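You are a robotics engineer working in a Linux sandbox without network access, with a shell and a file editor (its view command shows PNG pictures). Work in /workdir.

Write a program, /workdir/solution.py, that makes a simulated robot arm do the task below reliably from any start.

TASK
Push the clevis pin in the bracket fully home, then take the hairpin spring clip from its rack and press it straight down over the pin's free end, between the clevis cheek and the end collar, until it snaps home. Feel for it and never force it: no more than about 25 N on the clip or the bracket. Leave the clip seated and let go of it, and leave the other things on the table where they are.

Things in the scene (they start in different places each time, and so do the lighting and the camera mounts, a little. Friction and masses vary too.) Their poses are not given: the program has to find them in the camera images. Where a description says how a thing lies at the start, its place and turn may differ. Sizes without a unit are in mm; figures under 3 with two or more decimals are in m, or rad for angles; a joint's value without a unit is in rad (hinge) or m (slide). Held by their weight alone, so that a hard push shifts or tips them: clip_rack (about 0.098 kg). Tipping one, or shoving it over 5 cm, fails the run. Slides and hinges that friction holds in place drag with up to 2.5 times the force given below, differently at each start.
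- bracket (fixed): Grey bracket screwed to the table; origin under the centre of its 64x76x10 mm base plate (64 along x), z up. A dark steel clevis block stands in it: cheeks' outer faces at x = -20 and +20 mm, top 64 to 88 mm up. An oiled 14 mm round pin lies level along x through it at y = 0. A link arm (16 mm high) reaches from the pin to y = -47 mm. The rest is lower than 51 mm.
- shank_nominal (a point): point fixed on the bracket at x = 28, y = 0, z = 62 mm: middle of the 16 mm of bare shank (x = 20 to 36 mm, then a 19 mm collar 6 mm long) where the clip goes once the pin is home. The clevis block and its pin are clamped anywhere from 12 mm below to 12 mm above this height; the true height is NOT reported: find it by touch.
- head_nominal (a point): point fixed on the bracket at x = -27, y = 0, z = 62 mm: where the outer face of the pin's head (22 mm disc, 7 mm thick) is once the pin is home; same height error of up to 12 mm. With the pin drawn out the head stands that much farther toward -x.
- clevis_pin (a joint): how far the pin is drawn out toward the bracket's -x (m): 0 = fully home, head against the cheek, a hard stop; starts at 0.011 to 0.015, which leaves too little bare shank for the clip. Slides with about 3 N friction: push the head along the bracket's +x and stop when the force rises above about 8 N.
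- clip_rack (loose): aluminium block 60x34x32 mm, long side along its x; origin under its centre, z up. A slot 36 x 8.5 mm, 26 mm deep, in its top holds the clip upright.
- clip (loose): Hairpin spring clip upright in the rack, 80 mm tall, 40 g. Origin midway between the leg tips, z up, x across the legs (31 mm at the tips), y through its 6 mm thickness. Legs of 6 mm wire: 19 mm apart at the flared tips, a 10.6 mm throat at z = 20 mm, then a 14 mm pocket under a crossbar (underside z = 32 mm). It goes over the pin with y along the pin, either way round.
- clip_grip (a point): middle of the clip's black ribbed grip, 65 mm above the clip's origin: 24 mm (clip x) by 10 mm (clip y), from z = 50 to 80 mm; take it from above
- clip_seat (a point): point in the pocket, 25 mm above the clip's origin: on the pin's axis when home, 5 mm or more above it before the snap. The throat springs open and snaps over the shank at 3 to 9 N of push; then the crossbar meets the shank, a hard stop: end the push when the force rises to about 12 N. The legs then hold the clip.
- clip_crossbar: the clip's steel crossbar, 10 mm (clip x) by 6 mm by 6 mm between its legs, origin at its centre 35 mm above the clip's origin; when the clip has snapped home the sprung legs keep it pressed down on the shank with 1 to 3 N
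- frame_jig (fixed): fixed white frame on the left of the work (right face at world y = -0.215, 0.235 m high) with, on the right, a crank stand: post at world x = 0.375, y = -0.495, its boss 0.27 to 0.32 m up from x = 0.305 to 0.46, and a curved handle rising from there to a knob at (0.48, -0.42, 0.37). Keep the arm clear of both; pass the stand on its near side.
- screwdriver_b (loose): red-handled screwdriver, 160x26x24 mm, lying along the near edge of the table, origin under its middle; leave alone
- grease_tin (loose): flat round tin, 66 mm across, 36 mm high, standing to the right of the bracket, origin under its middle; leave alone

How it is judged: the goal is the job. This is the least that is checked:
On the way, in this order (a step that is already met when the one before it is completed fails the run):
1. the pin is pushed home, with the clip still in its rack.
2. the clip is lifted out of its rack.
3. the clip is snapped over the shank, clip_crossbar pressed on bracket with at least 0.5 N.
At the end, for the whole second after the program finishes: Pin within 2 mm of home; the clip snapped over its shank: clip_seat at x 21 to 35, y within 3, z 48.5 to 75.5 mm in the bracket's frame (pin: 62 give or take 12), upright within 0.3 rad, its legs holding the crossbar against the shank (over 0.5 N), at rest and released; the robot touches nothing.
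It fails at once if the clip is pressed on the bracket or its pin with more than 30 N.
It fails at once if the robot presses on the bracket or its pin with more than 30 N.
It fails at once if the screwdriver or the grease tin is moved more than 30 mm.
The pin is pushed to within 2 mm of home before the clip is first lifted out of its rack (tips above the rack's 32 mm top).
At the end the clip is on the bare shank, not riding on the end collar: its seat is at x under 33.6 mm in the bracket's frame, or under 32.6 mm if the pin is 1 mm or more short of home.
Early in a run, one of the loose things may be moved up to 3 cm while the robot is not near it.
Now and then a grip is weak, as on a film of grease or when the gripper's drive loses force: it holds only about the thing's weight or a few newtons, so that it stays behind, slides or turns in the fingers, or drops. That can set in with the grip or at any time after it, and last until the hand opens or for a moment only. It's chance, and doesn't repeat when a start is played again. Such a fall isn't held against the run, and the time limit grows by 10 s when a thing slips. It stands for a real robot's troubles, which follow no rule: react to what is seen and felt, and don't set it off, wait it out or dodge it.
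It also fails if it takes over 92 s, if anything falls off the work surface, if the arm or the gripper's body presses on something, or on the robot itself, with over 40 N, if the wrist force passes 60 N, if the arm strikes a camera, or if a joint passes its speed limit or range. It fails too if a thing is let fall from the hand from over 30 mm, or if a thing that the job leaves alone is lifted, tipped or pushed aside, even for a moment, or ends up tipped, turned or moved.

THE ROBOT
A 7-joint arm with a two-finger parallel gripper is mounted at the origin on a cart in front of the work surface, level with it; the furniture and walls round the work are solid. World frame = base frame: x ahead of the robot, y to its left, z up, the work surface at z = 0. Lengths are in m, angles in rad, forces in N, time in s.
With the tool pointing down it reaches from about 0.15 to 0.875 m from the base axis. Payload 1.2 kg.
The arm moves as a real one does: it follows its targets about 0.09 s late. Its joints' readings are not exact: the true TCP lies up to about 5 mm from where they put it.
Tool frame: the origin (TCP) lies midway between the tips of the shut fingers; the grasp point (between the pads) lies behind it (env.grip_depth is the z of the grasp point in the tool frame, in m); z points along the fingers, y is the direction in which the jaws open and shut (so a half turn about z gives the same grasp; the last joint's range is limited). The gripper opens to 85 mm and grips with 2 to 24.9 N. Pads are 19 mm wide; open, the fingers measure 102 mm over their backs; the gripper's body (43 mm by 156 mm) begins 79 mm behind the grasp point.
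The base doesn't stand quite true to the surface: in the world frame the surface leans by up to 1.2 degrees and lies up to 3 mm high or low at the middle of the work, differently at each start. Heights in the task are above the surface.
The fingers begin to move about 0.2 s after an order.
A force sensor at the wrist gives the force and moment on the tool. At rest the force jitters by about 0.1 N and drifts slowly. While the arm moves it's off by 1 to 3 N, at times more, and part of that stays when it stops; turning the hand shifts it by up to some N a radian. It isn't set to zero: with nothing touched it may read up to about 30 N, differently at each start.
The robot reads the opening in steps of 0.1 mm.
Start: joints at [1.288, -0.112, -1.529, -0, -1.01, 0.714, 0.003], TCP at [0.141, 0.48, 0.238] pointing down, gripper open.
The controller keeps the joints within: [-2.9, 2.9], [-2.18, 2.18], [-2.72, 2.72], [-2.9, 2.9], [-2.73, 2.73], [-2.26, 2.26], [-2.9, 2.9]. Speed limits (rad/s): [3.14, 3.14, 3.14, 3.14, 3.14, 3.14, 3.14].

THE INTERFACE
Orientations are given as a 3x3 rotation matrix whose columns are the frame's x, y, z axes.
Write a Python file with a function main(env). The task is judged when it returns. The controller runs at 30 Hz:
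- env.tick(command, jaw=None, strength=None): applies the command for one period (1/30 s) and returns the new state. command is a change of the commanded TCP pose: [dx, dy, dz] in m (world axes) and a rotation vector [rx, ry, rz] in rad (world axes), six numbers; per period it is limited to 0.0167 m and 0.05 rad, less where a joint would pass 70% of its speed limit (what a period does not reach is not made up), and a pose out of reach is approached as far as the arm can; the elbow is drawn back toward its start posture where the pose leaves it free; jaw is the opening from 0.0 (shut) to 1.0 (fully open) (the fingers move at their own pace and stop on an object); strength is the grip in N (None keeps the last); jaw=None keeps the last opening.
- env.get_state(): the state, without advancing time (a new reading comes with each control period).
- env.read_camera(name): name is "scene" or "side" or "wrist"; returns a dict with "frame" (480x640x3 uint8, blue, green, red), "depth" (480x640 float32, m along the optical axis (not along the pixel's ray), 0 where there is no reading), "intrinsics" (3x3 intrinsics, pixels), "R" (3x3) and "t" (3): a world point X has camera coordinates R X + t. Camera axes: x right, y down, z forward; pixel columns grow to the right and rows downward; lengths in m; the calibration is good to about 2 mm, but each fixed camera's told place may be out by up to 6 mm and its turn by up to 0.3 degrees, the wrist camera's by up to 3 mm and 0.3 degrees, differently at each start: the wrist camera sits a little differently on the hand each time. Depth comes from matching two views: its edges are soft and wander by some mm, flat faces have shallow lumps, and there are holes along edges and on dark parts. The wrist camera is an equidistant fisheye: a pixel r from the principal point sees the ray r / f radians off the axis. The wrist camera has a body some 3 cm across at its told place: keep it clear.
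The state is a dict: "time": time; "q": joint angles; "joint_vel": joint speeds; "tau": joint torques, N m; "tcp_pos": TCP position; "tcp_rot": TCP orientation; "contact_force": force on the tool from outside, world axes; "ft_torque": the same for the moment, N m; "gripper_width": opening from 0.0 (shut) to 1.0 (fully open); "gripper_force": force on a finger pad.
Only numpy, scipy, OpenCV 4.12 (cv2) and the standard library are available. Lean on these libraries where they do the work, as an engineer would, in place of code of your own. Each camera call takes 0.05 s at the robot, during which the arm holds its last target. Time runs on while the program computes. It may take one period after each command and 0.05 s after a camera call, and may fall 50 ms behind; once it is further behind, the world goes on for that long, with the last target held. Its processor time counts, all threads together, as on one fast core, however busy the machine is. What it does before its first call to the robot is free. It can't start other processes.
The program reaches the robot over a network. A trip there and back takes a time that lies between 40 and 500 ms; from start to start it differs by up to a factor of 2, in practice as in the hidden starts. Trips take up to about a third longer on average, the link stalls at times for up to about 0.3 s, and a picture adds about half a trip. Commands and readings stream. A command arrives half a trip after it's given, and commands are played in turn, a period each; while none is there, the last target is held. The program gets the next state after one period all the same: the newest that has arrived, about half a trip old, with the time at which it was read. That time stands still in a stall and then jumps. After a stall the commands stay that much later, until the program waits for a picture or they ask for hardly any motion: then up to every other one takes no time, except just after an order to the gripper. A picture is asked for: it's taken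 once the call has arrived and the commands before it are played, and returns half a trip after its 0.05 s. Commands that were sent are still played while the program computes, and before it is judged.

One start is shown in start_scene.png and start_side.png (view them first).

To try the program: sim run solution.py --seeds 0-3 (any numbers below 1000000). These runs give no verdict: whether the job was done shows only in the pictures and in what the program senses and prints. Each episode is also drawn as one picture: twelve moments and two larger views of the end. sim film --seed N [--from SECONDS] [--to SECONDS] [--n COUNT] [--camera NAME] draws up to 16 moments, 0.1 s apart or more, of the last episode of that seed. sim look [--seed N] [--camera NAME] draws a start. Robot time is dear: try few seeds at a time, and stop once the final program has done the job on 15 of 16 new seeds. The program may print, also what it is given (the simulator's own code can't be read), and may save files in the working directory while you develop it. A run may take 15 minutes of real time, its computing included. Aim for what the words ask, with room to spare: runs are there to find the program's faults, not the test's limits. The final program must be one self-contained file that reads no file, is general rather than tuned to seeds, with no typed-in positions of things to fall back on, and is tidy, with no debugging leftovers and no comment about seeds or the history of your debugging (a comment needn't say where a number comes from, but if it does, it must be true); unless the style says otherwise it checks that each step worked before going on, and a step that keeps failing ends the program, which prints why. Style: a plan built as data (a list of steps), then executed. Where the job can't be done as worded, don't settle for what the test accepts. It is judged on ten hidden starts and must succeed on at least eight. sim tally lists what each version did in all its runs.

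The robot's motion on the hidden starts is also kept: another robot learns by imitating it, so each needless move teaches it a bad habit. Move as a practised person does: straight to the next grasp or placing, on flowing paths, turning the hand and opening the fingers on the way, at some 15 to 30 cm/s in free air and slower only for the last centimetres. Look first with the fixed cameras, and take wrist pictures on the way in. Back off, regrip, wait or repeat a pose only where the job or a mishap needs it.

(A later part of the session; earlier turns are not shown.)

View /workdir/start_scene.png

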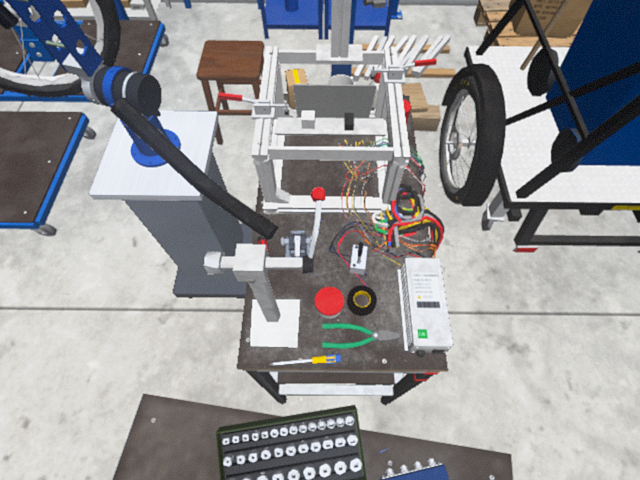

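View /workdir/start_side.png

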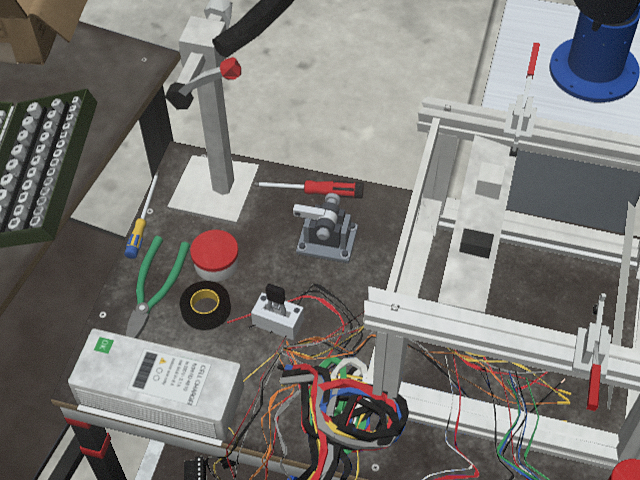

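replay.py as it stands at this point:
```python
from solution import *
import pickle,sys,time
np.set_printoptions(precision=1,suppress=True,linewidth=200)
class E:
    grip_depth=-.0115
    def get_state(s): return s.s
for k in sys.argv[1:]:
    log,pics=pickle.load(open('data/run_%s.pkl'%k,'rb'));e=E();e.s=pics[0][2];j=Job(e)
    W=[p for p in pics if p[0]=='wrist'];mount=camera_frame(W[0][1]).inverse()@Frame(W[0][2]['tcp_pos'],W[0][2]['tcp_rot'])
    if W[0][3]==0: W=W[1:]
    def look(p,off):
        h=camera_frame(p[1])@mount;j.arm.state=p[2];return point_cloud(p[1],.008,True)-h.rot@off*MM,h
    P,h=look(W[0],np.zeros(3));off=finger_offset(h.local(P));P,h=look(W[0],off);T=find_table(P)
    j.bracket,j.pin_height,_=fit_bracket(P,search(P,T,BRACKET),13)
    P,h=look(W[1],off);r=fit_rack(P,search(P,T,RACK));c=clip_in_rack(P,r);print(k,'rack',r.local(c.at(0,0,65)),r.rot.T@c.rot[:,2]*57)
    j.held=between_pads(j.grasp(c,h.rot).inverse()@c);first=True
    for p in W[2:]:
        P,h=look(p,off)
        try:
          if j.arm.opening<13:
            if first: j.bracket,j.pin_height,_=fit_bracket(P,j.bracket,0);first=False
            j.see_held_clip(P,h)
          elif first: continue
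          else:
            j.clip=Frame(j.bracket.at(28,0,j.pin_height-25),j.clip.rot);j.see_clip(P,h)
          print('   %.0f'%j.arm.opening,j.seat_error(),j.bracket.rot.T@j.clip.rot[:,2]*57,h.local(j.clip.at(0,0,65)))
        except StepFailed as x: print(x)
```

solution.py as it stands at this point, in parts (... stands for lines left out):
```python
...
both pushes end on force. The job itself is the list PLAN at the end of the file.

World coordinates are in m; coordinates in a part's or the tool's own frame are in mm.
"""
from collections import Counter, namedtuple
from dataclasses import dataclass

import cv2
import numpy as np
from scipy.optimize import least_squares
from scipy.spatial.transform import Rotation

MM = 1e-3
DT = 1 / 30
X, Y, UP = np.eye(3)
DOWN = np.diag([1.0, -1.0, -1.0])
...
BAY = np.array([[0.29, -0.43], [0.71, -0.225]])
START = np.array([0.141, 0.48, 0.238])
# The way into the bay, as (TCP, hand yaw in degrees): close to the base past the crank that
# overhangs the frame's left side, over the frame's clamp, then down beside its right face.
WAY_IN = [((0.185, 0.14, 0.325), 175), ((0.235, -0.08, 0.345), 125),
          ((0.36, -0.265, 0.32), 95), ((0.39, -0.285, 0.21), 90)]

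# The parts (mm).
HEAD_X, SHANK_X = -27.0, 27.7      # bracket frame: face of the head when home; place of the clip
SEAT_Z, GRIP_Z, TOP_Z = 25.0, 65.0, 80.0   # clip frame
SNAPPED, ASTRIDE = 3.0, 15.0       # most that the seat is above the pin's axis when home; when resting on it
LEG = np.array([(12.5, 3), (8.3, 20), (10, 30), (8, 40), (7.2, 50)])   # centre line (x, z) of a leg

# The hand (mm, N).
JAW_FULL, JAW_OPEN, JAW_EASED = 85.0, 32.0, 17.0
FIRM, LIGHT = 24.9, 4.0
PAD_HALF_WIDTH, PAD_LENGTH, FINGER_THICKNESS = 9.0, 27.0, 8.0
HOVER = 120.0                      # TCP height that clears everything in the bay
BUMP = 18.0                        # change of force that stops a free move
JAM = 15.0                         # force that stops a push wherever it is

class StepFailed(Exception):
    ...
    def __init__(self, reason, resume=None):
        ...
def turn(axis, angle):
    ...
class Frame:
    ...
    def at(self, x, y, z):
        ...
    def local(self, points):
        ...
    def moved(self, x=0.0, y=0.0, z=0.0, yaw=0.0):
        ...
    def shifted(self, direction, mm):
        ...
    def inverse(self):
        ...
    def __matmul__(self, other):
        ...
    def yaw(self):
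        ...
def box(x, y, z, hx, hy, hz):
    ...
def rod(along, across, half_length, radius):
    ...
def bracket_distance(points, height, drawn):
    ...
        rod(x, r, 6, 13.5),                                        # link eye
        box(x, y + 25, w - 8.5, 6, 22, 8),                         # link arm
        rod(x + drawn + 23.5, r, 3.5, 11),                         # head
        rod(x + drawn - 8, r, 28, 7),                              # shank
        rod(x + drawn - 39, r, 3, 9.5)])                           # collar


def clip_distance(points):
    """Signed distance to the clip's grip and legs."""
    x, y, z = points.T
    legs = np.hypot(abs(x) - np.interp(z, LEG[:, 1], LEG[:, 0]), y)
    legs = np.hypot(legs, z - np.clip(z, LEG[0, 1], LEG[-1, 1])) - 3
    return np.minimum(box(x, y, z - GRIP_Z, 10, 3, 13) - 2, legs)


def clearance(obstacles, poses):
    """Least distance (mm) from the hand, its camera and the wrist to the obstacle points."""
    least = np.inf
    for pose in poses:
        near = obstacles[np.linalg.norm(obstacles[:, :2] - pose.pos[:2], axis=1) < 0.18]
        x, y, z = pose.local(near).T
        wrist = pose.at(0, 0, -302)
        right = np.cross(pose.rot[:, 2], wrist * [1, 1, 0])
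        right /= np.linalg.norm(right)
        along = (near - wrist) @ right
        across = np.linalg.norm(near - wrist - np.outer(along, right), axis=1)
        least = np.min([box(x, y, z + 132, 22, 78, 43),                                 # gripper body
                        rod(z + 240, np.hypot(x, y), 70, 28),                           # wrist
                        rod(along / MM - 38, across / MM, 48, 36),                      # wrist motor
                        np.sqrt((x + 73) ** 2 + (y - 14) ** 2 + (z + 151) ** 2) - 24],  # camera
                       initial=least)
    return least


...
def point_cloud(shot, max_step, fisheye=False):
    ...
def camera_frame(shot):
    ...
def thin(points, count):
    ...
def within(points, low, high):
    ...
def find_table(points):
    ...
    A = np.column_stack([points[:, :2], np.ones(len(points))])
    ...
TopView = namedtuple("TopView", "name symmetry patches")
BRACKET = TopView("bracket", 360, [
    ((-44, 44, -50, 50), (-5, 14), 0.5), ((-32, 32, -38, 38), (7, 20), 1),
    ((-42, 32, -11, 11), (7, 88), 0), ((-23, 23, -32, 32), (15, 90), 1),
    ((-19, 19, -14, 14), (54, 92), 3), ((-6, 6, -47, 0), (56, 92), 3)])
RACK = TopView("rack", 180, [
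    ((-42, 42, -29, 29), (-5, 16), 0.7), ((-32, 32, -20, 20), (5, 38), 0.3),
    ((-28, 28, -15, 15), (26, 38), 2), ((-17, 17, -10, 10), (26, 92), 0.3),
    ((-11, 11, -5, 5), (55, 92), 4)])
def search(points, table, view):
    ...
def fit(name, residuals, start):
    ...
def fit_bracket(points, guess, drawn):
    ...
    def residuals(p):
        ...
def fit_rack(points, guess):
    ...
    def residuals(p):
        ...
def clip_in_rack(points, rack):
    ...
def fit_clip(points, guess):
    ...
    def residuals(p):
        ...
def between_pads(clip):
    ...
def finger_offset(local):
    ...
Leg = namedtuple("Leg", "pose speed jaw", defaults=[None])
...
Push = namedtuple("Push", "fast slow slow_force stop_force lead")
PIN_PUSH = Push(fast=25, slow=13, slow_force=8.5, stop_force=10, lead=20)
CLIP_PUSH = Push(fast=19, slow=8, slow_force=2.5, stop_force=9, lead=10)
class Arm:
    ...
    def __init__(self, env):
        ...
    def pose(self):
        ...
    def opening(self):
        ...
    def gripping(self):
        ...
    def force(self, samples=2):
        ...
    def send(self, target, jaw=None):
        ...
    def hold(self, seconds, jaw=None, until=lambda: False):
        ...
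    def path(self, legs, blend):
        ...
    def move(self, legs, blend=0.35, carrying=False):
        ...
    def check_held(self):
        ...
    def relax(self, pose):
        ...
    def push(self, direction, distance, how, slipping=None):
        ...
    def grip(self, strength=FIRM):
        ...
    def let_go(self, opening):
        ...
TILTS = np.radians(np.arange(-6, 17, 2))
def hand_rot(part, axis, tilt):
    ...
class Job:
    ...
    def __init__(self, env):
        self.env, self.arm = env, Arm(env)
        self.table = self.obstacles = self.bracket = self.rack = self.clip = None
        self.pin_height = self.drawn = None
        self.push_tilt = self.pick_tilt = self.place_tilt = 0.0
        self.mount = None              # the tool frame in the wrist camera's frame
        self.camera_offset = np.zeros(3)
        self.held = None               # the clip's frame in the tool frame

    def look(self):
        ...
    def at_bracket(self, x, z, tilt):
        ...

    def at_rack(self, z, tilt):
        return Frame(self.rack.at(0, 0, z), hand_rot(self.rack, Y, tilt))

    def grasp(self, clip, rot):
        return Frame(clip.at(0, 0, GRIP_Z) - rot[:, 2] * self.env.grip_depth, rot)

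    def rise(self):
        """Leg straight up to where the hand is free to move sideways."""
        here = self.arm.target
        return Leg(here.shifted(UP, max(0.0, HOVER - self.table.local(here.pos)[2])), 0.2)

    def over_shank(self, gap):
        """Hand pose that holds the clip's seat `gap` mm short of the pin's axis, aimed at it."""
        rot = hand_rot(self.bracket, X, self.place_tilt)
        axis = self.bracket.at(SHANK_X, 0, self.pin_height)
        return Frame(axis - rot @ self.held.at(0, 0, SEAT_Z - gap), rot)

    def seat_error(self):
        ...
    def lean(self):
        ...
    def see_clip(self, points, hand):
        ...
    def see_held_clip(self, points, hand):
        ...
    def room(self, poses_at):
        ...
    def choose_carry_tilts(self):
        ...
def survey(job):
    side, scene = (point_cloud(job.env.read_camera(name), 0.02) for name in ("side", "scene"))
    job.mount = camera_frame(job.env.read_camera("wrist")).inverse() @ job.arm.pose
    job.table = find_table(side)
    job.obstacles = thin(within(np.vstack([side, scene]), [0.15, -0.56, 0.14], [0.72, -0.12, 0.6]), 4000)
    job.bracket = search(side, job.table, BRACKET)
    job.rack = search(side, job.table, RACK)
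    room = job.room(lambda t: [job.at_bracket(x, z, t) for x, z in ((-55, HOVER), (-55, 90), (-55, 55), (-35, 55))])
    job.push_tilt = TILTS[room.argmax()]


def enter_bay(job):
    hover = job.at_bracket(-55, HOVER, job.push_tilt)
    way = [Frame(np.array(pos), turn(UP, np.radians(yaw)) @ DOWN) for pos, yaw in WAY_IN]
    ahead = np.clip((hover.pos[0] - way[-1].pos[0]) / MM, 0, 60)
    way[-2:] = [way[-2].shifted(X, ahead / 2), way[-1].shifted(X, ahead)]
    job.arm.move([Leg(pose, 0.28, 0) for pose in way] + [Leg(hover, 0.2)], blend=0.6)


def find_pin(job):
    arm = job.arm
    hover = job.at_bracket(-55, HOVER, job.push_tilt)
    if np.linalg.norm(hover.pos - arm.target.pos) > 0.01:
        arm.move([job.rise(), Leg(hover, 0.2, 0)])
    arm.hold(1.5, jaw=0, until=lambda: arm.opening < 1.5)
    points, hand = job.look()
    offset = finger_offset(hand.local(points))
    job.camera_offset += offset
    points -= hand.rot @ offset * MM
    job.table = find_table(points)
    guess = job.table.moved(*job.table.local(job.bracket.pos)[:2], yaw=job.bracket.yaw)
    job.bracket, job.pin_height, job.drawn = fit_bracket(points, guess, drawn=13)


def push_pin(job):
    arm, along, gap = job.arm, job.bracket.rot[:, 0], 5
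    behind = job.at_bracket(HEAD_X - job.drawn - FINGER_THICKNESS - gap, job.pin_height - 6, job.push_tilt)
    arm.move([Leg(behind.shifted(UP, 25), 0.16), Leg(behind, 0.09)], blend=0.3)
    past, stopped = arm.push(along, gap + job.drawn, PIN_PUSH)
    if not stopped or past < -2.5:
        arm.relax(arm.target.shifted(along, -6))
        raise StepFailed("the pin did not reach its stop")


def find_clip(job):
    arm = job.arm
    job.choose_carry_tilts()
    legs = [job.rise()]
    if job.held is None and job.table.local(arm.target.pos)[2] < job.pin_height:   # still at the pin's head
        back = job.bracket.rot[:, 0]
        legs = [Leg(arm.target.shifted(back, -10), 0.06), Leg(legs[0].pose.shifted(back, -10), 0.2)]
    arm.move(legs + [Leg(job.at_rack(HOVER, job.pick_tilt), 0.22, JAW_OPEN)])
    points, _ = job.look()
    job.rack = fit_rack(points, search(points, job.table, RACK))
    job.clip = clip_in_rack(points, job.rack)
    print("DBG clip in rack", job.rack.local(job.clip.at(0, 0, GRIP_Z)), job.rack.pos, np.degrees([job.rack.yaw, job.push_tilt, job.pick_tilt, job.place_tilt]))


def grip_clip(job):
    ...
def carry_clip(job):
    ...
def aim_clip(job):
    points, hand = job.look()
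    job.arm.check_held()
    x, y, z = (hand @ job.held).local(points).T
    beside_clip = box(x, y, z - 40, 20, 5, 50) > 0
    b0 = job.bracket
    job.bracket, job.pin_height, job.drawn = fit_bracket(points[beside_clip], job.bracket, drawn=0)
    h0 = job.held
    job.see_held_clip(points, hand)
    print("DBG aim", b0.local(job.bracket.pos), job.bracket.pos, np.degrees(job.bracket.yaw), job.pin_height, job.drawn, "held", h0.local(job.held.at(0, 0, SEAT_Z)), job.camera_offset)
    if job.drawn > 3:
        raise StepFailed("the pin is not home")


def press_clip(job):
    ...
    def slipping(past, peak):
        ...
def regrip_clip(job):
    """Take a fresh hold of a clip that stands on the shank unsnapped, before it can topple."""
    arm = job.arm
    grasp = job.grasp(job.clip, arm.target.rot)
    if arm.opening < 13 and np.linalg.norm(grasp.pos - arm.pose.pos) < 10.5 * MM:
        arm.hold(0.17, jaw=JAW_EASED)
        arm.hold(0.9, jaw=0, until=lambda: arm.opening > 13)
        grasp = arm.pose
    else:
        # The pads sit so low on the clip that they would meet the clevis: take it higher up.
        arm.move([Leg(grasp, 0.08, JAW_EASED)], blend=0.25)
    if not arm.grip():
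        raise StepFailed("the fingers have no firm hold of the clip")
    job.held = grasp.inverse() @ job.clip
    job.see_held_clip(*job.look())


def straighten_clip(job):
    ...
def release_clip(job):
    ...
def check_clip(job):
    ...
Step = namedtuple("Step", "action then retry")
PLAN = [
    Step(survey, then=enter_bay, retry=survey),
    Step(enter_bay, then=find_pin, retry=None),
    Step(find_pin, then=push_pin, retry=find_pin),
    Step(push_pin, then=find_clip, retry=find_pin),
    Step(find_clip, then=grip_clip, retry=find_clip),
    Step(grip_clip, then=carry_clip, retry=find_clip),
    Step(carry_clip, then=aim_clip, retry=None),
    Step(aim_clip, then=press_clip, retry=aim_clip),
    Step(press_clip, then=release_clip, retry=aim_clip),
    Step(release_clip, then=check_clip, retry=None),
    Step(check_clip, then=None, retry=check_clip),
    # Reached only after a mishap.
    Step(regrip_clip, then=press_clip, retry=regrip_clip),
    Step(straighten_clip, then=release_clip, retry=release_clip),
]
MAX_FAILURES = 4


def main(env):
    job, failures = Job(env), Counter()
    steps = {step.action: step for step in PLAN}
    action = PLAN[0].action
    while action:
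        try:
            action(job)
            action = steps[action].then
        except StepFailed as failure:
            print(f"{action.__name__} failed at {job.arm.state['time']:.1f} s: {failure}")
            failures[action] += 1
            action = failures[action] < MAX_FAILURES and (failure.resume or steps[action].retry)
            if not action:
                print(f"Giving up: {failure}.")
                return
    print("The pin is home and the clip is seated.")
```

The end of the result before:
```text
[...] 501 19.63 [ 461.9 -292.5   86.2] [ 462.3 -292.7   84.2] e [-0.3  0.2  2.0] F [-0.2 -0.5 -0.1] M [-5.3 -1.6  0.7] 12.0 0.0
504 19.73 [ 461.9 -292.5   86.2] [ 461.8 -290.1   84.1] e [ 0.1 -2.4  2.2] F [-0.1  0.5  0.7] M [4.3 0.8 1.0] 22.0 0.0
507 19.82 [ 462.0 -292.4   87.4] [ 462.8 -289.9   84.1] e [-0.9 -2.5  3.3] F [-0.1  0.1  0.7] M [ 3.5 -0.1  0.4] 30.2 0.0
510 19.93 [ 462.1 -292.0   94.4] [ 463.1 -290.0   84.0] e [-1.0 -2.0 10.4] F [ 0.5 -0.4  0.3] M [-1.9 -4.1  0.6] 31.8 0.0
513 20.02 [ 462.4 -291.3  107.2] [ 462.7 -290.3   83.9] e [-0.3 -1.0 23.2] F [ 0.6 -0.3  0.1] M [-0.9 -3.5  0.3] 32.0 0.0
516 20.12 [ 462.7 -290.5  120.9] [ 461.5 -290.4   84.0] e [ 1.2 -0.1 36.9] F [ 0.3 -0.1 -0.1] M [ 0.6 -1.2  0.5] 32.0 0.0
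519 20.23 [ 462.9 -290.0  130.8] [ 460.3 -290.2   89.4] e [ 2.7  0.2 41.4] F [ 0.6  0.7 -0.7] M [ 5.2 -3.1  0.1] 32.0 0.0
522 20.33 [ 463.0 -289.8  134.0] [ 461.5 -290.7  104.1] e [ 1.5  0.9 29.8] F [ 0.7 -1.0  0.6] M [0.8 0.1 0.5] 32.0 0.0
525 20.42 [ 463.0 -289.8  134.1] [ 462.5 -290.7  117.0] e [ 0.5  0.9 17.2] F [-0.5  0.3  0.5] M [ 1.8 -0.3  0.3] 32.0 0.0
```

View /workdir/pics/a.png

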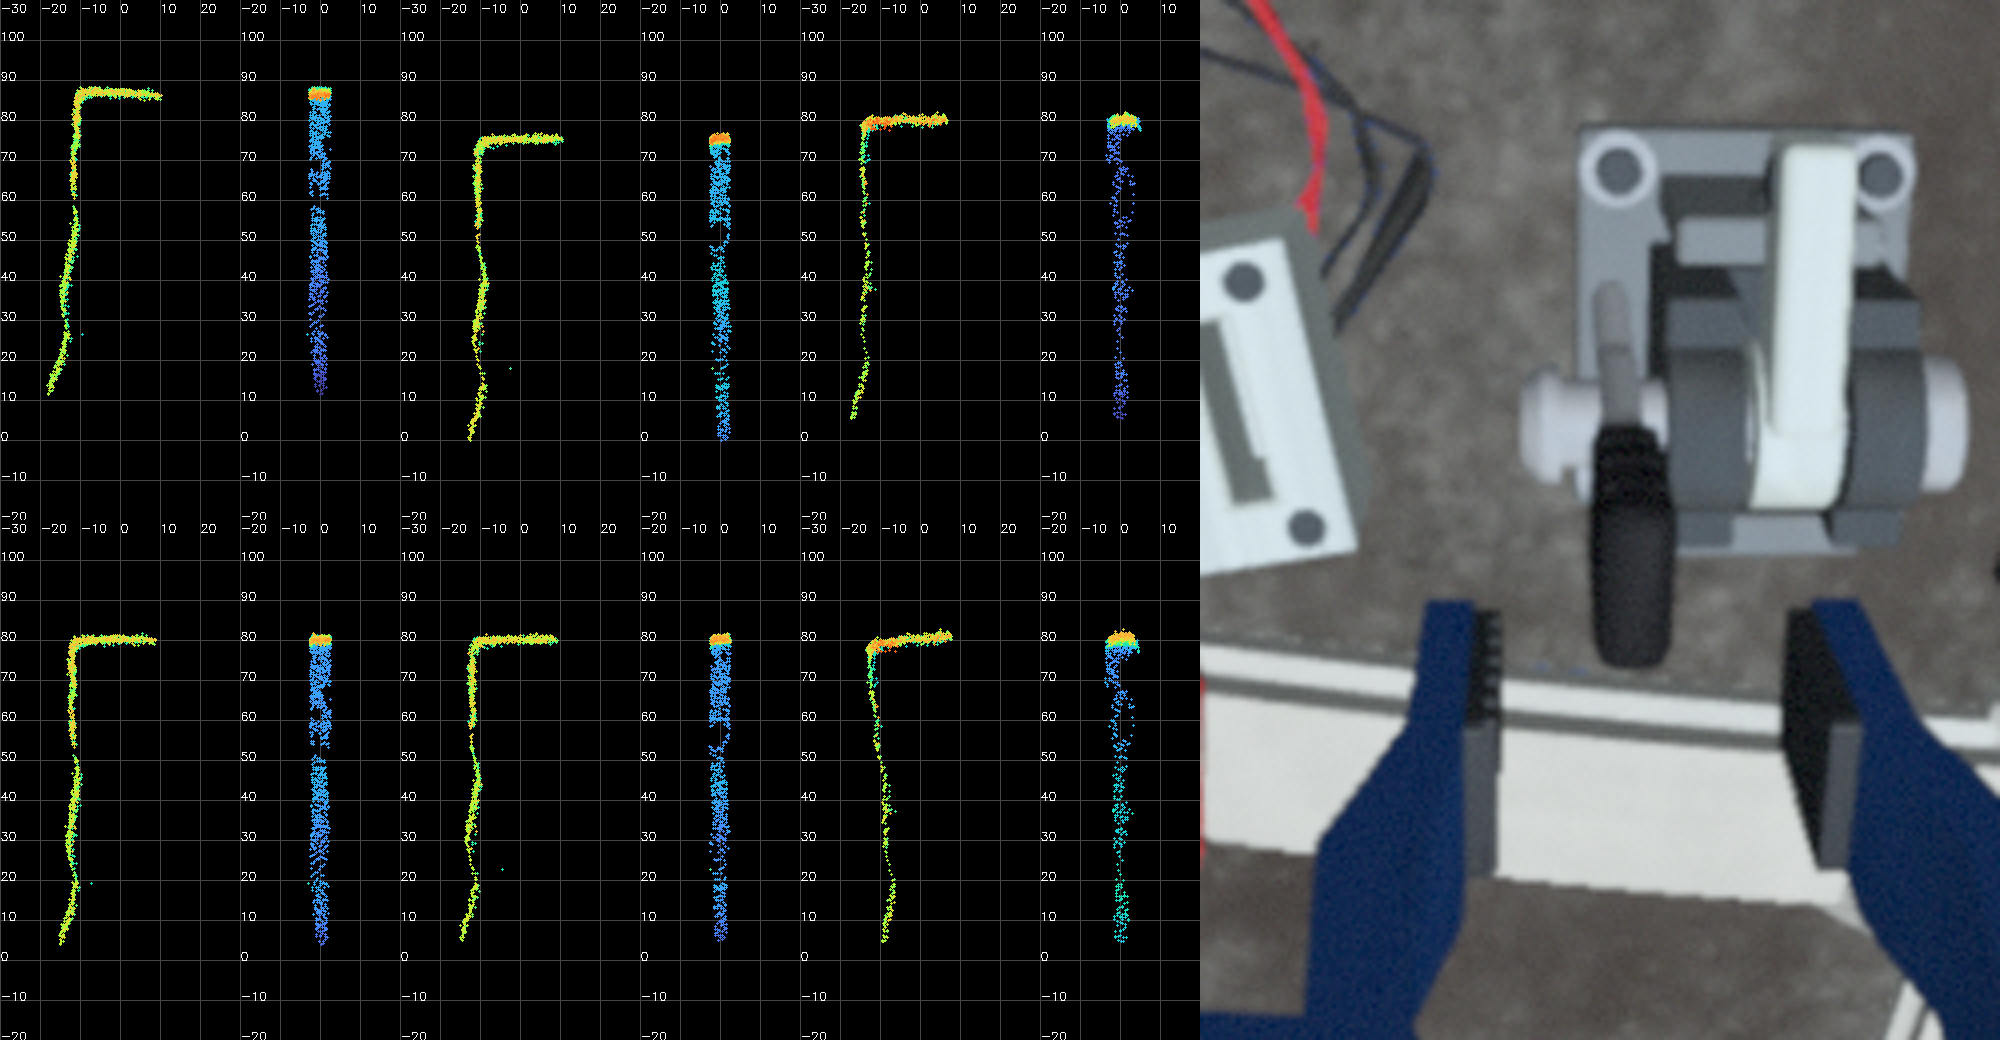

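```bash
cd /workdir; python3 - <<'E'
import re
s=open('solution.py').read()
def rep(a,b):
    global s
    assert s.count(a)==1,(a,s.count(a)); s=s.replace(a,b)
def between(a,b,new):
    global s
    i=s.index(a);j=s.index(b,i);s=s[:i]+new+s[j:]
between("def clip_distance","def clearance",'''def clip_distance(points):
    """Signed distance to the clip's outside: the space between its legs counts as filled."""
    x, y, z = points.T
    out = abs(x) - np.interp(z, LEG[:, 1], LEG[:, 0])
    legs = np.where(out > 0, np.hypot(out, y), out + abs(y)) - 3
    legs = np.maximum(legs, np.maximum(-z, z - GRIP_Z))
    return np.minimum(box(x, y, z - GRIP_Z, 10, 3, 13) - 2, legs)


''')
s=re.sub(r'\n +print\("DBG.*','',s)
rep("    b0 = job.bracket\n","");
between("    h0 = job.held\n","    if job.drawn > 3",'''    gripped = job.held
    job.see_held_clip(points, hand)
    slid = np.linalg.norm(job.held.at(0, 0, SEAT_Z) - gripped.at(0, 0, SEAT_Z)) / MM
    if slid > 4:
        print(f"The clip has moved {slid:.0f} mm in the fingers; allowing for it.")
''')
between("    def rise(self)","    def over_shank",'''    def way_up(self):
        """Legs off whatever the fingers lean on and up to where they are free to move sideways."""
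        clear = self.arm.target.shifted(self.bracket.rot[:, 0], -self.back_off)
        legs = [Leg(clear, 0.06)] if self.back_off else []
        self.back_off = 0.0
        return legs + [Leg(clear.shifted(UP, max(0.0, HOVER - self.table.local(clear.pos)[2])), 0.2)]

''')
rep("        self.held = None ","        self.back_off = 0.0            # how far to draw back from the pin's head before rising\n        self.held = None ")
rep("arm.move([job.rise(), Leg(hover, 0.2, 0)])","arm.move(job.way_up() + [Leg(hover, 0.2, 0)])")
rep('''    if not stopped or past < -2.5:
        arm.relax(arm.target.shifted(along, -6))
''','''    job.back_off = 10.0
    if not stopped or past < -2.5:
''')
between("    legs = [job.rise()]","    points, _ =","    job.arm.move(job.way_up() + [Leg(job.at_rack(HOVER, job.pick_tilt), 0.22, JAW_OPEN)])\n")
rep("def find_clip(job):\n    arm = job.arm\n","def find_clip(job):\n")
rep('''        arm.move([Leg(grasp, 0.08, JAW_EASED)], blend=0.25)''','''        arm.let_go(max(JAW_EASED, arm.opening))
        arm.move([Leg(grasp, 0.08)], blend=0.25)''')
rep('''    print("The pin is home and the clip is seated.")''','''    x, y, z = job.seat_error() + [SHANK_X, 0, 0]
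    print(f"The pin is home and the clip is seated: its seat is seen at x = {x:.1f} mm, "
          f"{np.hypot(y, z):.1f} mm off the pin's axis, leaning {job.lean():.2f} rad.")''')
rep("MAX_FAILURES = 4","MAX_FAILURES = 4   # of any one step")
s=s.replace("-55, HOVER","BEHIND_HEAD, HOVER").replace("    room = job.room(lambda t: [job.at_bracket(x, z, t) for x, z in ((BEHIND_HEAD, HOVER), (-55, 90), (-55, 55), (-35, 55))])","    places = [(BEHIND_HEAD, HOVER), (BEHIND_HEAD, 90), (BEHIND_HEAD, 55), (HEAD_X - FINGER_THICKNESS, 55)]\n    room = job.room(lambda tilt: [job.at_bracket(x, z, tilt) for x, z in places])")
between("# The parts (mm).","# The hand",'''# The parts (mm).
HEAD_X, SHANK_X = -27.0, 27.7              # bracket frame: the head's face when home; the clip's place
BEHIND_HEAD = -55.0                        # bracket frame: clear of the head when the pin is drawn out
SEAT_Z, GRIP_Z, TOP_Z = 25.0, 65.0, 80.0   # clip frame
SNAPPED, ASTRIDE = 3.0, 15.0               # most height of the seat over the pin's axis: home; resting on the pin
LEG = np.array([(12.5, 3), (8.3, 20), (10, 30), (8, 40), (7.2, 50)])   # centre line (x, z) of a clip leg

''')
s=s.replace("LEG[","WIRE[").replace("LEG = ","WIRE = ")
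rep("import cv2\n","import cv2\n")
open('solution.py','w').write(s)
E
python3 replay.py 266 12916 5430 3935 8808 19203; sed -n '/^# ---* the arm/,$p' solution.py
```

```text
266 rack [-1.2 -1.  70.6] [ 0.  0. 57.]
   10 [ 2.4  0.9 45.9] [-0.   0.4 57. ] [  1.6   0.1 -11.7]
   10 [-1.6 -0.3 12. ] [ 0.1  3.5 56.9] [  2.7   0.1 -18.3]
   10 [-0.7 -0.3 12.2] [ 0.7  3.3 56.9] [  3.5  -0.  -13.2]
   32 [ 0.6 -0.7 -0. ] [ 0.2  3.4 56.9] [-3.  -0.5 35.1]
12916 rack [-1.7 -0.6 70.5] [-0. -0. 57.]
   10 [ 1.8 -0.3 46.6] [-0.2  0.4 57. ] [  0.9  -0.  -11.4]
   10 [-0.5 -0.7 -0.2] [ 1.1 15.5 54.8] [14.5 -0.5  1.8]
   32 [-0.9 -0.8 -0.1] [ 0.9 15.9 54.7] [ 5.  -2.  50.4]
   32 [-2.5 -0.7 -0.1] [ 0.7  1.9 57. ] [ 8.3 -1.1 36.8]
5430 rack [-0.9 -1.4 70.6] [-0. -0. 57.]
   10 [ 1.4 -2.3 48.6] [-0.1 -0.6 57. ] [  0.2  -0.1 -11.1]
   10 [-1.  -0.4 10.3] [-0.   2.7 56.9] [  1.7  -0.1 -16.1]
   10 [-1.2  0.  12.1] [ 0.5  4.2 56.8] [  3.7  -0.  -13.3]
   32 [ 1.5 -0.9  0. ] [-1.5  5.6 56.7] [ 6.4 -0.2 35.2]
3935 rack [-1.8 -0.1 70.8] [ 0.  0. 57.]
   10 [ 3.3  1.7 46.1] [-0.6  0.4 57. ] [  1.4   0.1 -11.8]
   10 [-2.4 -0.9  8.1] [ 0.1  2.6 56.9] [  0.6   0.1 -15.4]
   10 [-0.2  0.  12.3] [-0.1  2.  57. ] [  2.1   0.1 -13.7]
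   32 [ 2.  -0.5  0.1] [-0.3 -0.8 57. ] [ 1.6  2.8 35.2]
8808 rack [-1.2 -0.9 70.5] [ 0.  0. 57.]
   10 [ 1.8  4.6 45.9] [-0.6 -0.4 57. ] [ -0.7   0.3 -11. ]
   10 [ 2.3 -1.1  0.1] [-1.3  2.1 56.9] [ -0.4   0.2 -19.7]
   32 [ 0.8 -1.3  0.1] [-3.   4.  56.8] [ 0.1 -2.3 33. ]
19203 rack [-0.4 -0.8 70.4] [ 0.  0. 57.]
   10 [ 3.   2.8 39.8] [-0.8  0.4 57. ] [ 0.2  0.1 -5.2]
   32 [ 1.5 -0.2 -0.2] [-1.   0.8 57. ] [ 7.1  2.3 42.4]
# ----------------------------------------------------------------------------------- the arm

Leg = namedtuple("Leg", "pose speed jaw", defaults=[None])

# A push slows (mm/s) near its stop or above `slow_force`. The arm gives like a spring, so
# leading the last reading by at most `lead` mm bounds the force however late the readings are.
Push = namedtuple("Push", "fast slow slow_force stop_force lead")
PIN_PUSH = Push(fast=25, slow=13, slow_force=8.5, stop_force=10, lead=20)
CLIP_PUSH = Push(fast=19, slow=8, slow_force=2.5, stop_force=9, lead=10)


class Arm:
    """Streams poses to the controller and keeps track of the commanded one."""

    def __init__(self, env):
        self.env = env
        self.state = env.get_state()
        self.target = Frame(START, turn(UP, self.pose.yaw) @ DOWN)
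        self.strength = FIRM
        self.forces = [self.state["contact_force"]]
        self.unloaded = self.force()   # the reading just before the last push

    @property
    def pose(self):
        return Frame(self.state["tcp_pos"], self.state["tcp_rot"])

    @property
    def opening(self):
        return self.state["gripper_width"] * JAW_FULL

    @property
    def gripping(self):
        return 8 < self.opening < 13 and self.state["gripper_force"] > 0.6 * self.strength

    def force(self, samples=2):
        return np.mean(self.forces[-samples:], axis=0)

    def send(self, target, jaw=None):
        spin = Rotation.from_matrix(target.rot @ self.target.rot.T).as_rotvec()
        self.state = self.env.tick(np.r_[target.pos - self.target.pos, spin],
                                   jaw=None if jaw is None else jaw / JAW_FULL, strength=self.strength)
        self.target = target
        self.forces.append(self.state["contact_force"])

    def hold(self, seconds, jaw=None, until=lambda: False):
        for _ in range(round(seconds / DT)):
            self.send(self.target, jaw)
            if until():
                break

    def path(self, legs, blend):
        """(pose, jaw) for each period: straight legs, smoothed over `blend` seconds."""
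        poses = [self.target] + [leg.pose for leg in legs]
        quats = Rotation.from_matrix([pose.rot for pose in poses]).as_quat()
        times = [0.0]
        for k, leg in enumerate(legs):
            quats[k + 1] *= np.copysign(1, quats[k] @ quats[k + 1])
            angle = 2 * np.arccos(min(1.0, quats[k] @ quats[k + 1]))
            length = np.linalg.norm(leg.pose.pos - poses[k].pos)
            times.append(times[-1] + max(length / leg.speed, angle / 1.1, DT))
        window = np.hanning(round(blend / DT) + 2)[1:-1]
        clock = np.arange(2 - len(window), times[-1] / DT + len(window)) * DT
        rows = np.column_stack([np.convolve(np.interp(clock, times, column), window / window.sum(), "valid")
                                for column in np.column_stack([[pose.pos for pose in poses], quats]).T])
        for k, row in enumerate(rows):
            leg = legs[np.searchsorted(times[1:-1], k * DT)]
            yield Frame(row[:3], Rotation.from_quat(row[3:]).as_matrix()), leg.jaw

    def move(self, legs, blend=0.35, carrying=False):
        """Flow through the legs in free air; give way at a bump."""
        rest = self.force(4)
        for pose, jaw in self.path(legs, blend):
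            self.send(pose, jaw)
            if np.linalg.norm(self.force() - [rest, self.unloaded], axis=1).min() > BUMP:
                self.relax(self.pose)
                raise StepFailed("the hand bumped into something")
            if carrying:
                self.check_held()

    def check_held(self):
        if self.opening < 5:
            raise StepFailed("the clip slipped out of the fingers", resume=find_clip)

    def relax(self, pose):
        """Take the commanded pose back to `pose`, to unload a contact."""
        for step, _ in self.path([Leg(pose, 0.12)], 0.1):
            self.send(step)

    def push(self, direction, distance, how, slipping=None):
        """Push toward a hard stop expected `distance` mm ahead, then take the load off.

        `slipping(past, peak force)` may end it early. Returns how far past the expected place
        the hand got, and whether force stopped it.
        """
        start, self.unloaded = self.target, self.force(5)
        sent = peak = 0.0
        for _ in range(round(6 / DT)):
            past = (self.pose.pos - start.pos) @ direction / MM - distance
            load = self.unloaded - self.force()
            ahead = load @ direction
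            peak = max(peak, ahead)
            if past > 4 or (past > -2 and ahead > how.stop_force) or np.linalg.norm(load) > JAM:
                break
            if slipping and slipping(past, peak):
                break
            speed = how.slow if ahead > how.slow_force else np.clip(-3 * (past + 3), how.slow, how.fast)
            sent = min(sent + speed * DT, distance + past + how.lead)
            self.send(start.shifted(direction, sent))
        self.relax(start.shifted(direction, distance + past))
        return past, ahead > how.stop_force

    def grip(self, strength=FIRM):
        """Shut the fingers; true if they then hold something of the clip's thickness."""
        self.strength = strength
        self.hold(1.3, jaw=0, until=lambda: self.gripping)
        return self.gripping

    def let_go(self, opening):
        self.hold(1.3, jaw=opening, until=lambda: self.opening > min(opening - 2, 20))


# ----------------------------------------------------------------------------------- the job

TILTS = np.radians(np.arange(-6, 17, 2))


def hand_rot(part, axis, tilt):
    """Fingers down, jaws along an axis of the part, camera on the right, wrist leaning left.

    The pads stay flat on the clip at any tilt, so the tilt is free to keep the wrist clear.
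    """
    y = part.rot @ axis
    y = y * np.copysign(1, y[0])
    z = -part.rot[:, 2]
    return turn(y, -tilt) @ np.column_stack([np.cross(y, z), y, z])


class Job:
    """What is known so far, and the hand poses that follow from it."""

    def __init__(self, env):
        self.env, self.arm = env, Arm(env)
        self.table = self.obstacles = self.bracket = self.rack = self.clip = None
        self.pin_height = self.drawn = None
        self.push_tilt = self.pick_tilt = self.place_tilt = 0.0
        self.mount = None              # the tool frame in the wrist camera's frame
        self.camera_offset = np.zeros(3)
        self.back_off = 0.0            # how far to draw back from the pin's head before rising
        self.held = None               # the clip's frame in the tool frame

    def look(self):
        """Wrist point cloud, and the hand's pose at the moment of the picture."""
        self.arm.hold(0.1)
        shot = self.env.read_camera("wrist")
        self.arm.state = self.env.get_state()
        hand = camera_frame(shot) @ self.mount
        return point_cloud(shot, 0.008, fisheye=True) - hand.rot @ self.camera_offset * MM, hand

    def at_bracket(self, x, z, tilt):
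        return Frame(self.bracket.at(x, 0, z), hand_rot(self.bracket, X, tilt))

    def at_rack(self, z, tilt):
        return Frame(self.rack.at(0, 0, z), hand_rot(self.rack, Y, tilt))

    def grasp(self, clip, rot):
        return Frame(clip.at(0, 0, GRIP_Z) - rot[:, 2] * self.env.grip_depth, rot)

    def way_up(self):
        """Legs off whatever the fingers lean on and up to where they are free to move sideways."""
        clear = self.arm.target.shifted(self.bracket.rot[:, 0], -self.back_off)
        legs = [Leg(clear, 0.06)] if self.back_off else []
        self.back_off = 0.0
        return legs + [Leg(clear.shifted(UP, max(0.0, HOVER - self.table.local(clear.pos)[2])), 0.2)]

    def over_shank(self, gap):
        """Hand pose that holds the clip's seat `gap` mm short of the pin's axis, aimed at it."""
        rot = hand_rot(self.bracket, X, self.place_tilt)
        axis = self.bracket.at(SHANK_X, 0, self.pin_height)
        return Frame(axis - rot @ self.held.at(0, 0, SEAT_Z - gap), rot)

    def seat_error(self):
        """The clip's seat, from where it should be, in the bracket's frame."""
        return self.bracket.local(self.clip.at(0, 0, SEAT_Z)) - [SHANK_X, 0, self.pin_height]

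    def lean(self):
        return np.arccos(min(1.0, self.clip.rot[:, 2] @ self.bracket.rot[:, 2]))

    def see_clip(self, points, hand):
        """Update the clip's frame from a view in which it is at the bracket."""
        points = within(points, self.clip.pos - 0.12, self.clip.pos + 0.12)
        _, y, z = hand.local(points).T
        fingers = (z < 3) & (abs(y) > self.arm.opening / 2 - 2.5)
        bracket = bracket_distance(self.bracket.local(points), self.pin_height, 0) < 3
        self.clip = fit_clip(points[~fingers & ~bracket], self.clip)

    def see_held_clip(self, points, hand):
        self.clip = hand @ between_pads(self.held)
        self.see_clip(points, hand)
        self.held = hand.inverse() @ self.clip

    def room(self, poses_at):
        """Merit of each tilt of the hand: clearance up to what is enough, less a cost for tilting."""
        return np.array([min(clearance(self.obstacles, poses_at(tilt)), 28) - 20 * abs(tilt) for tilt in TILTS])

    def choose_carry_tilts(self):
        """Tilts at the rack and at the shank: equal, so the clip stays upright, unless space is short."""
        pick = self.room(lambda t: [self.at_rack(z, t) for z in (60, 90, 120, 150)])
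        place = self.room(lambda t: [self.at_bracket(SHANK_X, self.pin_height + z, t) for z in (28, 55, 80)])
        apart = abs(TILTS[:, None] - TILTS)
        merit = np.minimum(pick[:, None], place)
        merit = np.where(apart > 0, np.minimum(merit, 20), merit) + 0.05 * (pick[:, None] + place) - 70 * apart
        i, j = np.unravel_index(np.where(apart < 0.11, merit, -np.inf).argmax(), merit.shape)
        self.pick_tilt, self.place_tilt = TILTS[i], TILTS[j]


def survey(job):
    side, scene = (point_cloud(job.env.read_camera(name), 0.02) for name in ("side", "scene"))
    job.mount = camera_frame(job.env.read_camera("wrist")).inverse() @ job.arm.pose
    job.table = find_table(side)
    job.obstacles = thin(within(np.vstack([side, scene]), [0.15, -0.56, 0.14], [0.72, -0.12, 0.6]), 4000)
    job.bracket = search(side, job.table, BRACKET)
    job.rack = search(side, job.table, RACK)
    places = [(BEHIND_HEAD, HOVER), (BEHIND_HEAD, 90), (BEHIND_HEAD, 55), (HEAD_X - FINGER_THICKNESS, 55)]
    room = job.room(lambda tilt: [job.at_bracket(x, z, tilt) for x, z in places])
    job.push_tilt = TILTS[room.argmax()]


def enter_bay(job):
    hover = job.at_bracket(BEHIND_HEAD, HOVER, job.push_tilt)
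    way = [Frame(np.array(pos), turn(UP, np.radians(yaw)) @ DOWN) for pos, yaw in WAY_IN]
    ahead = np.clip((hover.pos[0] - way[-1].pos[0]) / MM, 0, 60)
    way[-2:] = [way[-2].shifted(X, ahead / 2), way[-1].shifted(X, ahead)]
    job.arm.move([Leg(pose, 0.28, 0) for pose in way] + [Leg(hover, 0.2)], blend=0.6)


def find_pin(job):
    arm = job.arm
    hover = job.at_bracket(BEHIND_HEAD, HOVER, job.push_tilt)
    if np.linalg.norm(hover.pos - arm.target.pos) > 0.01:
        arm.move(job.way_up() + [Leg(hover, 0.2, 0)])
    arm.hold(1.5, jaw=0, until=lambda: arm.opening < 1.5)
    points, hand = job.look()
    offset = finger_offset(hand.local(points))
    job.camera_offset += offset
    points -= hand.rot @ offset * MM
    job.table = find_table(points)
    guess = job.table.moved(*job.table.local(job.bracket.pos)[:2], yaw=job.bracket.yaw)
    job.bracket, job.pin_height, job.drawn = fit_bracket(points, guess, drawn=13)


def push_pin(job):
    arm, along, gap = job.arm, job.bracket.rot[:, 0], 5
    behind = job.at_bracket(HEAD_X - job.drawn - FINGER_THICKNESS - gap, job.pin_height - 6, job.push_tilt)
    arm.move([Leg(behind.shifted(UP, 25), 0.16), Leg(behind, 0.09)], blend=0.3)
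    past, stopped = arm.push(along, gap + job.drawn, PIN_PUSH)
    job.back_off = 10.0
    if not stopped or past < -2.5:
        raise StepFailed("the pin did not reach its stop")


def find_clip(job):
    job.choose_carry_tilts()
    job.arm.move(job.way_up() + [Leg(job.at_rack(HOVER, job.pick_tilt), 0.22, JAW_OPEN)])
    points, _ = job.look()
    job.rack = fit_rack(points, search(points, job.table, RACK))
    job.clip = clip_in_rack(points, job.rack)


def grip_clip(job):
    arm = job.arm
    job.choose_carry_tilts()
    grasp = job.grasp(job.clip, hand_rot(job.rack, Y, job.pick_tilt))
    arm.move([Leg(grasp.shifted(UP, 38), 0.14, JAW_OPEN), Leg(grasp, 0.1)], blend=0.3)
    if not arm.grip():
        arm.let_go(JAW_OPEN)
        raise StepFailed("the fingers have no firm hold of the clip")
    job.held = between_pads(grasp.inverse() @ job.clip)


def carry_clip(job):
    arm = job.arm
    out = arm.target.shifted(job.rack.rot[:, 2], 36)
    high = job.over_shank(54)
    above_rack = Frame(np.r_[0.85 * out.pos[:2] + 0.15 * high.pos[:2], high.pos[2]], out.rot)
    arm.move([Leg(out, 0.12), Leg(above_rack, 0.22), Leg(high, 0.22), Leg(job.over_shank(44), 0.1)], carrying=True)


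def aim_clip(job):
    points, hand = job.look()
    job.arm.check_held()
    x, y, z = (hand @ job.held).local(points).T
    beside_clip = box(x, y, z - 40, 20, 5, 50) > 0
    job.bracket, job.pin_height, job.drawn = fit_bracket(points[beside_clip], job.bracket, drawn=0)
    gripped = job.held
    job.see_held_clip(points, hand)
    slid = np.linalg.norm(job.held.at(0, 0, SEAT_Z) - gripped.at(0, 0, SEAT_Z)) / MM
    if slid > 4:
        print(f"The clip has moved {slid:.0f} mm in the fingers; allowing for it.")
    if job.drawn > 3:
        raise StepFailed("the pin is not home")


def press_clip(job):
    arm = job.arm

    def slipping(past, peak):
        """On the shank with a weak grip, or well into the throat without feeling it."""
        return (past > -10 and not arm.gripping) or (past > -3.5 and peak < 1.5)

    gap = min(25, (arm.target.pos - job.over_shank(0).pos) @ UP / MM)
    start = job.over_shank(gap)
    arm.move([Leg(start, 0.07)], blend=0.3, carrying=True)
    past, stopped = arm.push(-(start @ job.held).rot[:, 2], gap, CLIP_PUSH, slipping)
    job.clip = arm.pose @ job.held
    if stopped and abs(past) < 1.8:
        return
    seen = job.look()
    arm.check_held()
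    job.see_held_clip(*seen)
    short = job.seat_error()[2]
    if short < SNAPPED:
        return
    if not stopped and short < ASTRIDE:
        raise StepFailed("the clip slid in the fingers instead of snapping", resume=regrip_clip)
    arm.move([Leg(job.over_shank(44), 0.08)], carrying=True)
    raise StepFailed(f"the clip stuck {short:.0f} mm short of home")


def regrip_clip(job):
    """Take a fresh hold of a clip that stands on the shank unsnapped, before it can topple."""
    arm = job.arm
    grasp = job.grasp(job.clip, arm.target.rot)
    if arm.opening < 13 and np.linalg.norm(grasp.pos - arm.pose.pos) < 10.5 * MM:
        arm.hold(0.17, jaw=JAW_EASED)
        arm.hold(0.9, jaw=0, until=lambda: arm.opening > 13)
        grasp = arm.pose
    else:
        # The pads sit so low on the clip that they would meet the clevis: take it higher up.
        arm.let_go(max(JAW_EASED, arm.opening))
        arm.move([Leg(grasp, 0.08)], blend=0.25)
    if not arm.grip():
        raise StepFailed("the fingers have no firm hold of the clip")
    job.held = grasp.inverse() @ job.clip
    job.see_held_clip(*job.look())


def straighten_clip(job):
    """Swing a seated clip upright round the shank, held so lightly that it turns between the pads."""
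    arm = job.arm
    arm.move([Leg(job.grasp(job.clip, arm.target.rot), 0.08, JAW_OPEN)])
    if not arm.grip(LIGHT):
        arm.let_go(JAW_OPEN)
        raise StepFailed("the fingers have no hold of the clip")
    seat = Frame(job.clip.at(0, 0, SEAT_Z), job.bracket.rot @ turn(UP, np.pi / 2))
    job.clip = seat.moved(z=-SEAT_Z)
    arm.move([Leg(job.grasp(job.clip, arm.target.rot), 0.03)])


def release_clip(job):
    job.arm.let_go(JAW_OPEN)
    job.arm.move([Leg(job.arm.target.shifted(job.clip.rot[:, 2], 48), 0.14)])


def check_clip(job):
    job.see_clip(*job.look())
    along, across, short = job.seat_error()
    if abs(along) > 6 or abs(across) > 5 or short > ASTRIDE:
        raise StepFailed("the clip is not on the bare shank")
    if short > SNAPPED:
        raise StepFailed("the clip has not snapped home", resume=regrip_clip)
    if job.lean() > 0.2:
        raise StepFailed("the clip leans", resume=straighten_clip)


# Each step, the one that follows it, and the one to resume at if it fails (None ends the plan).
Step = namedtuple("Step", "action then retry")
PLAN = [
    Step(survey, then=enter_bay, retry=survey),
    Step(enter_bay, then=find_pin, retry=None),
    Step(find_pin, then=push_pin, retry=find_pin),
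    Step(push_pin, then=find_clip, retry=find_pin),
    Step(find_clip, then=grip_clip, retry=find_clip),
    Step(grip_clip, then=carry_clip, retry=find_clip),
    Step(carry_clip, then=aim_clip, retry=None),
    Step(aim_clip, then=press_clip, retry=aim_clip),
    Step(press_clip, then=release_clip, retry=aim_clip),
    Step(release_clip, then=check_clip, retry=None),
    Step(check_clip, then=None, retry=check_clip),
    # Reached only after a mishap.
    Step(regrip_clip, then=press_clip, retry=regrip_clip),
    Step(straighten_clip, then=release_clip, retry=release_clip),
]
MAX_FAILURES = 4   # of any one step


def main(env):
    job, failures = Job(env), Counter()
    steps = {step.action: step for step in PLAN}
    action = PLAN[0].action
    while action:
        try:
            action(job)
            action = steps[action].then
        except StepFailed as failure:
            print(f"{action.__name__} failed at {job.arm.state['time']:.1f} s: {failure}")
            failures[action] += 1
            action = failures[action] < MAX_FAILURES and (failure.resume or steps[action].retry)
            if not action:
                print(f"Giving up: {failure}.")
                return
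    x, y, z = job.seat_error() + [SHANK_X, 0, 0]
    print(f"The pin is home and the clip is seated: its seat is seen at x = {x:.1f} mm, "
          f"{np.hypot(y, z):.1f} mm off the pin's axis, leaning {job.lean():.2f} rad.")
```

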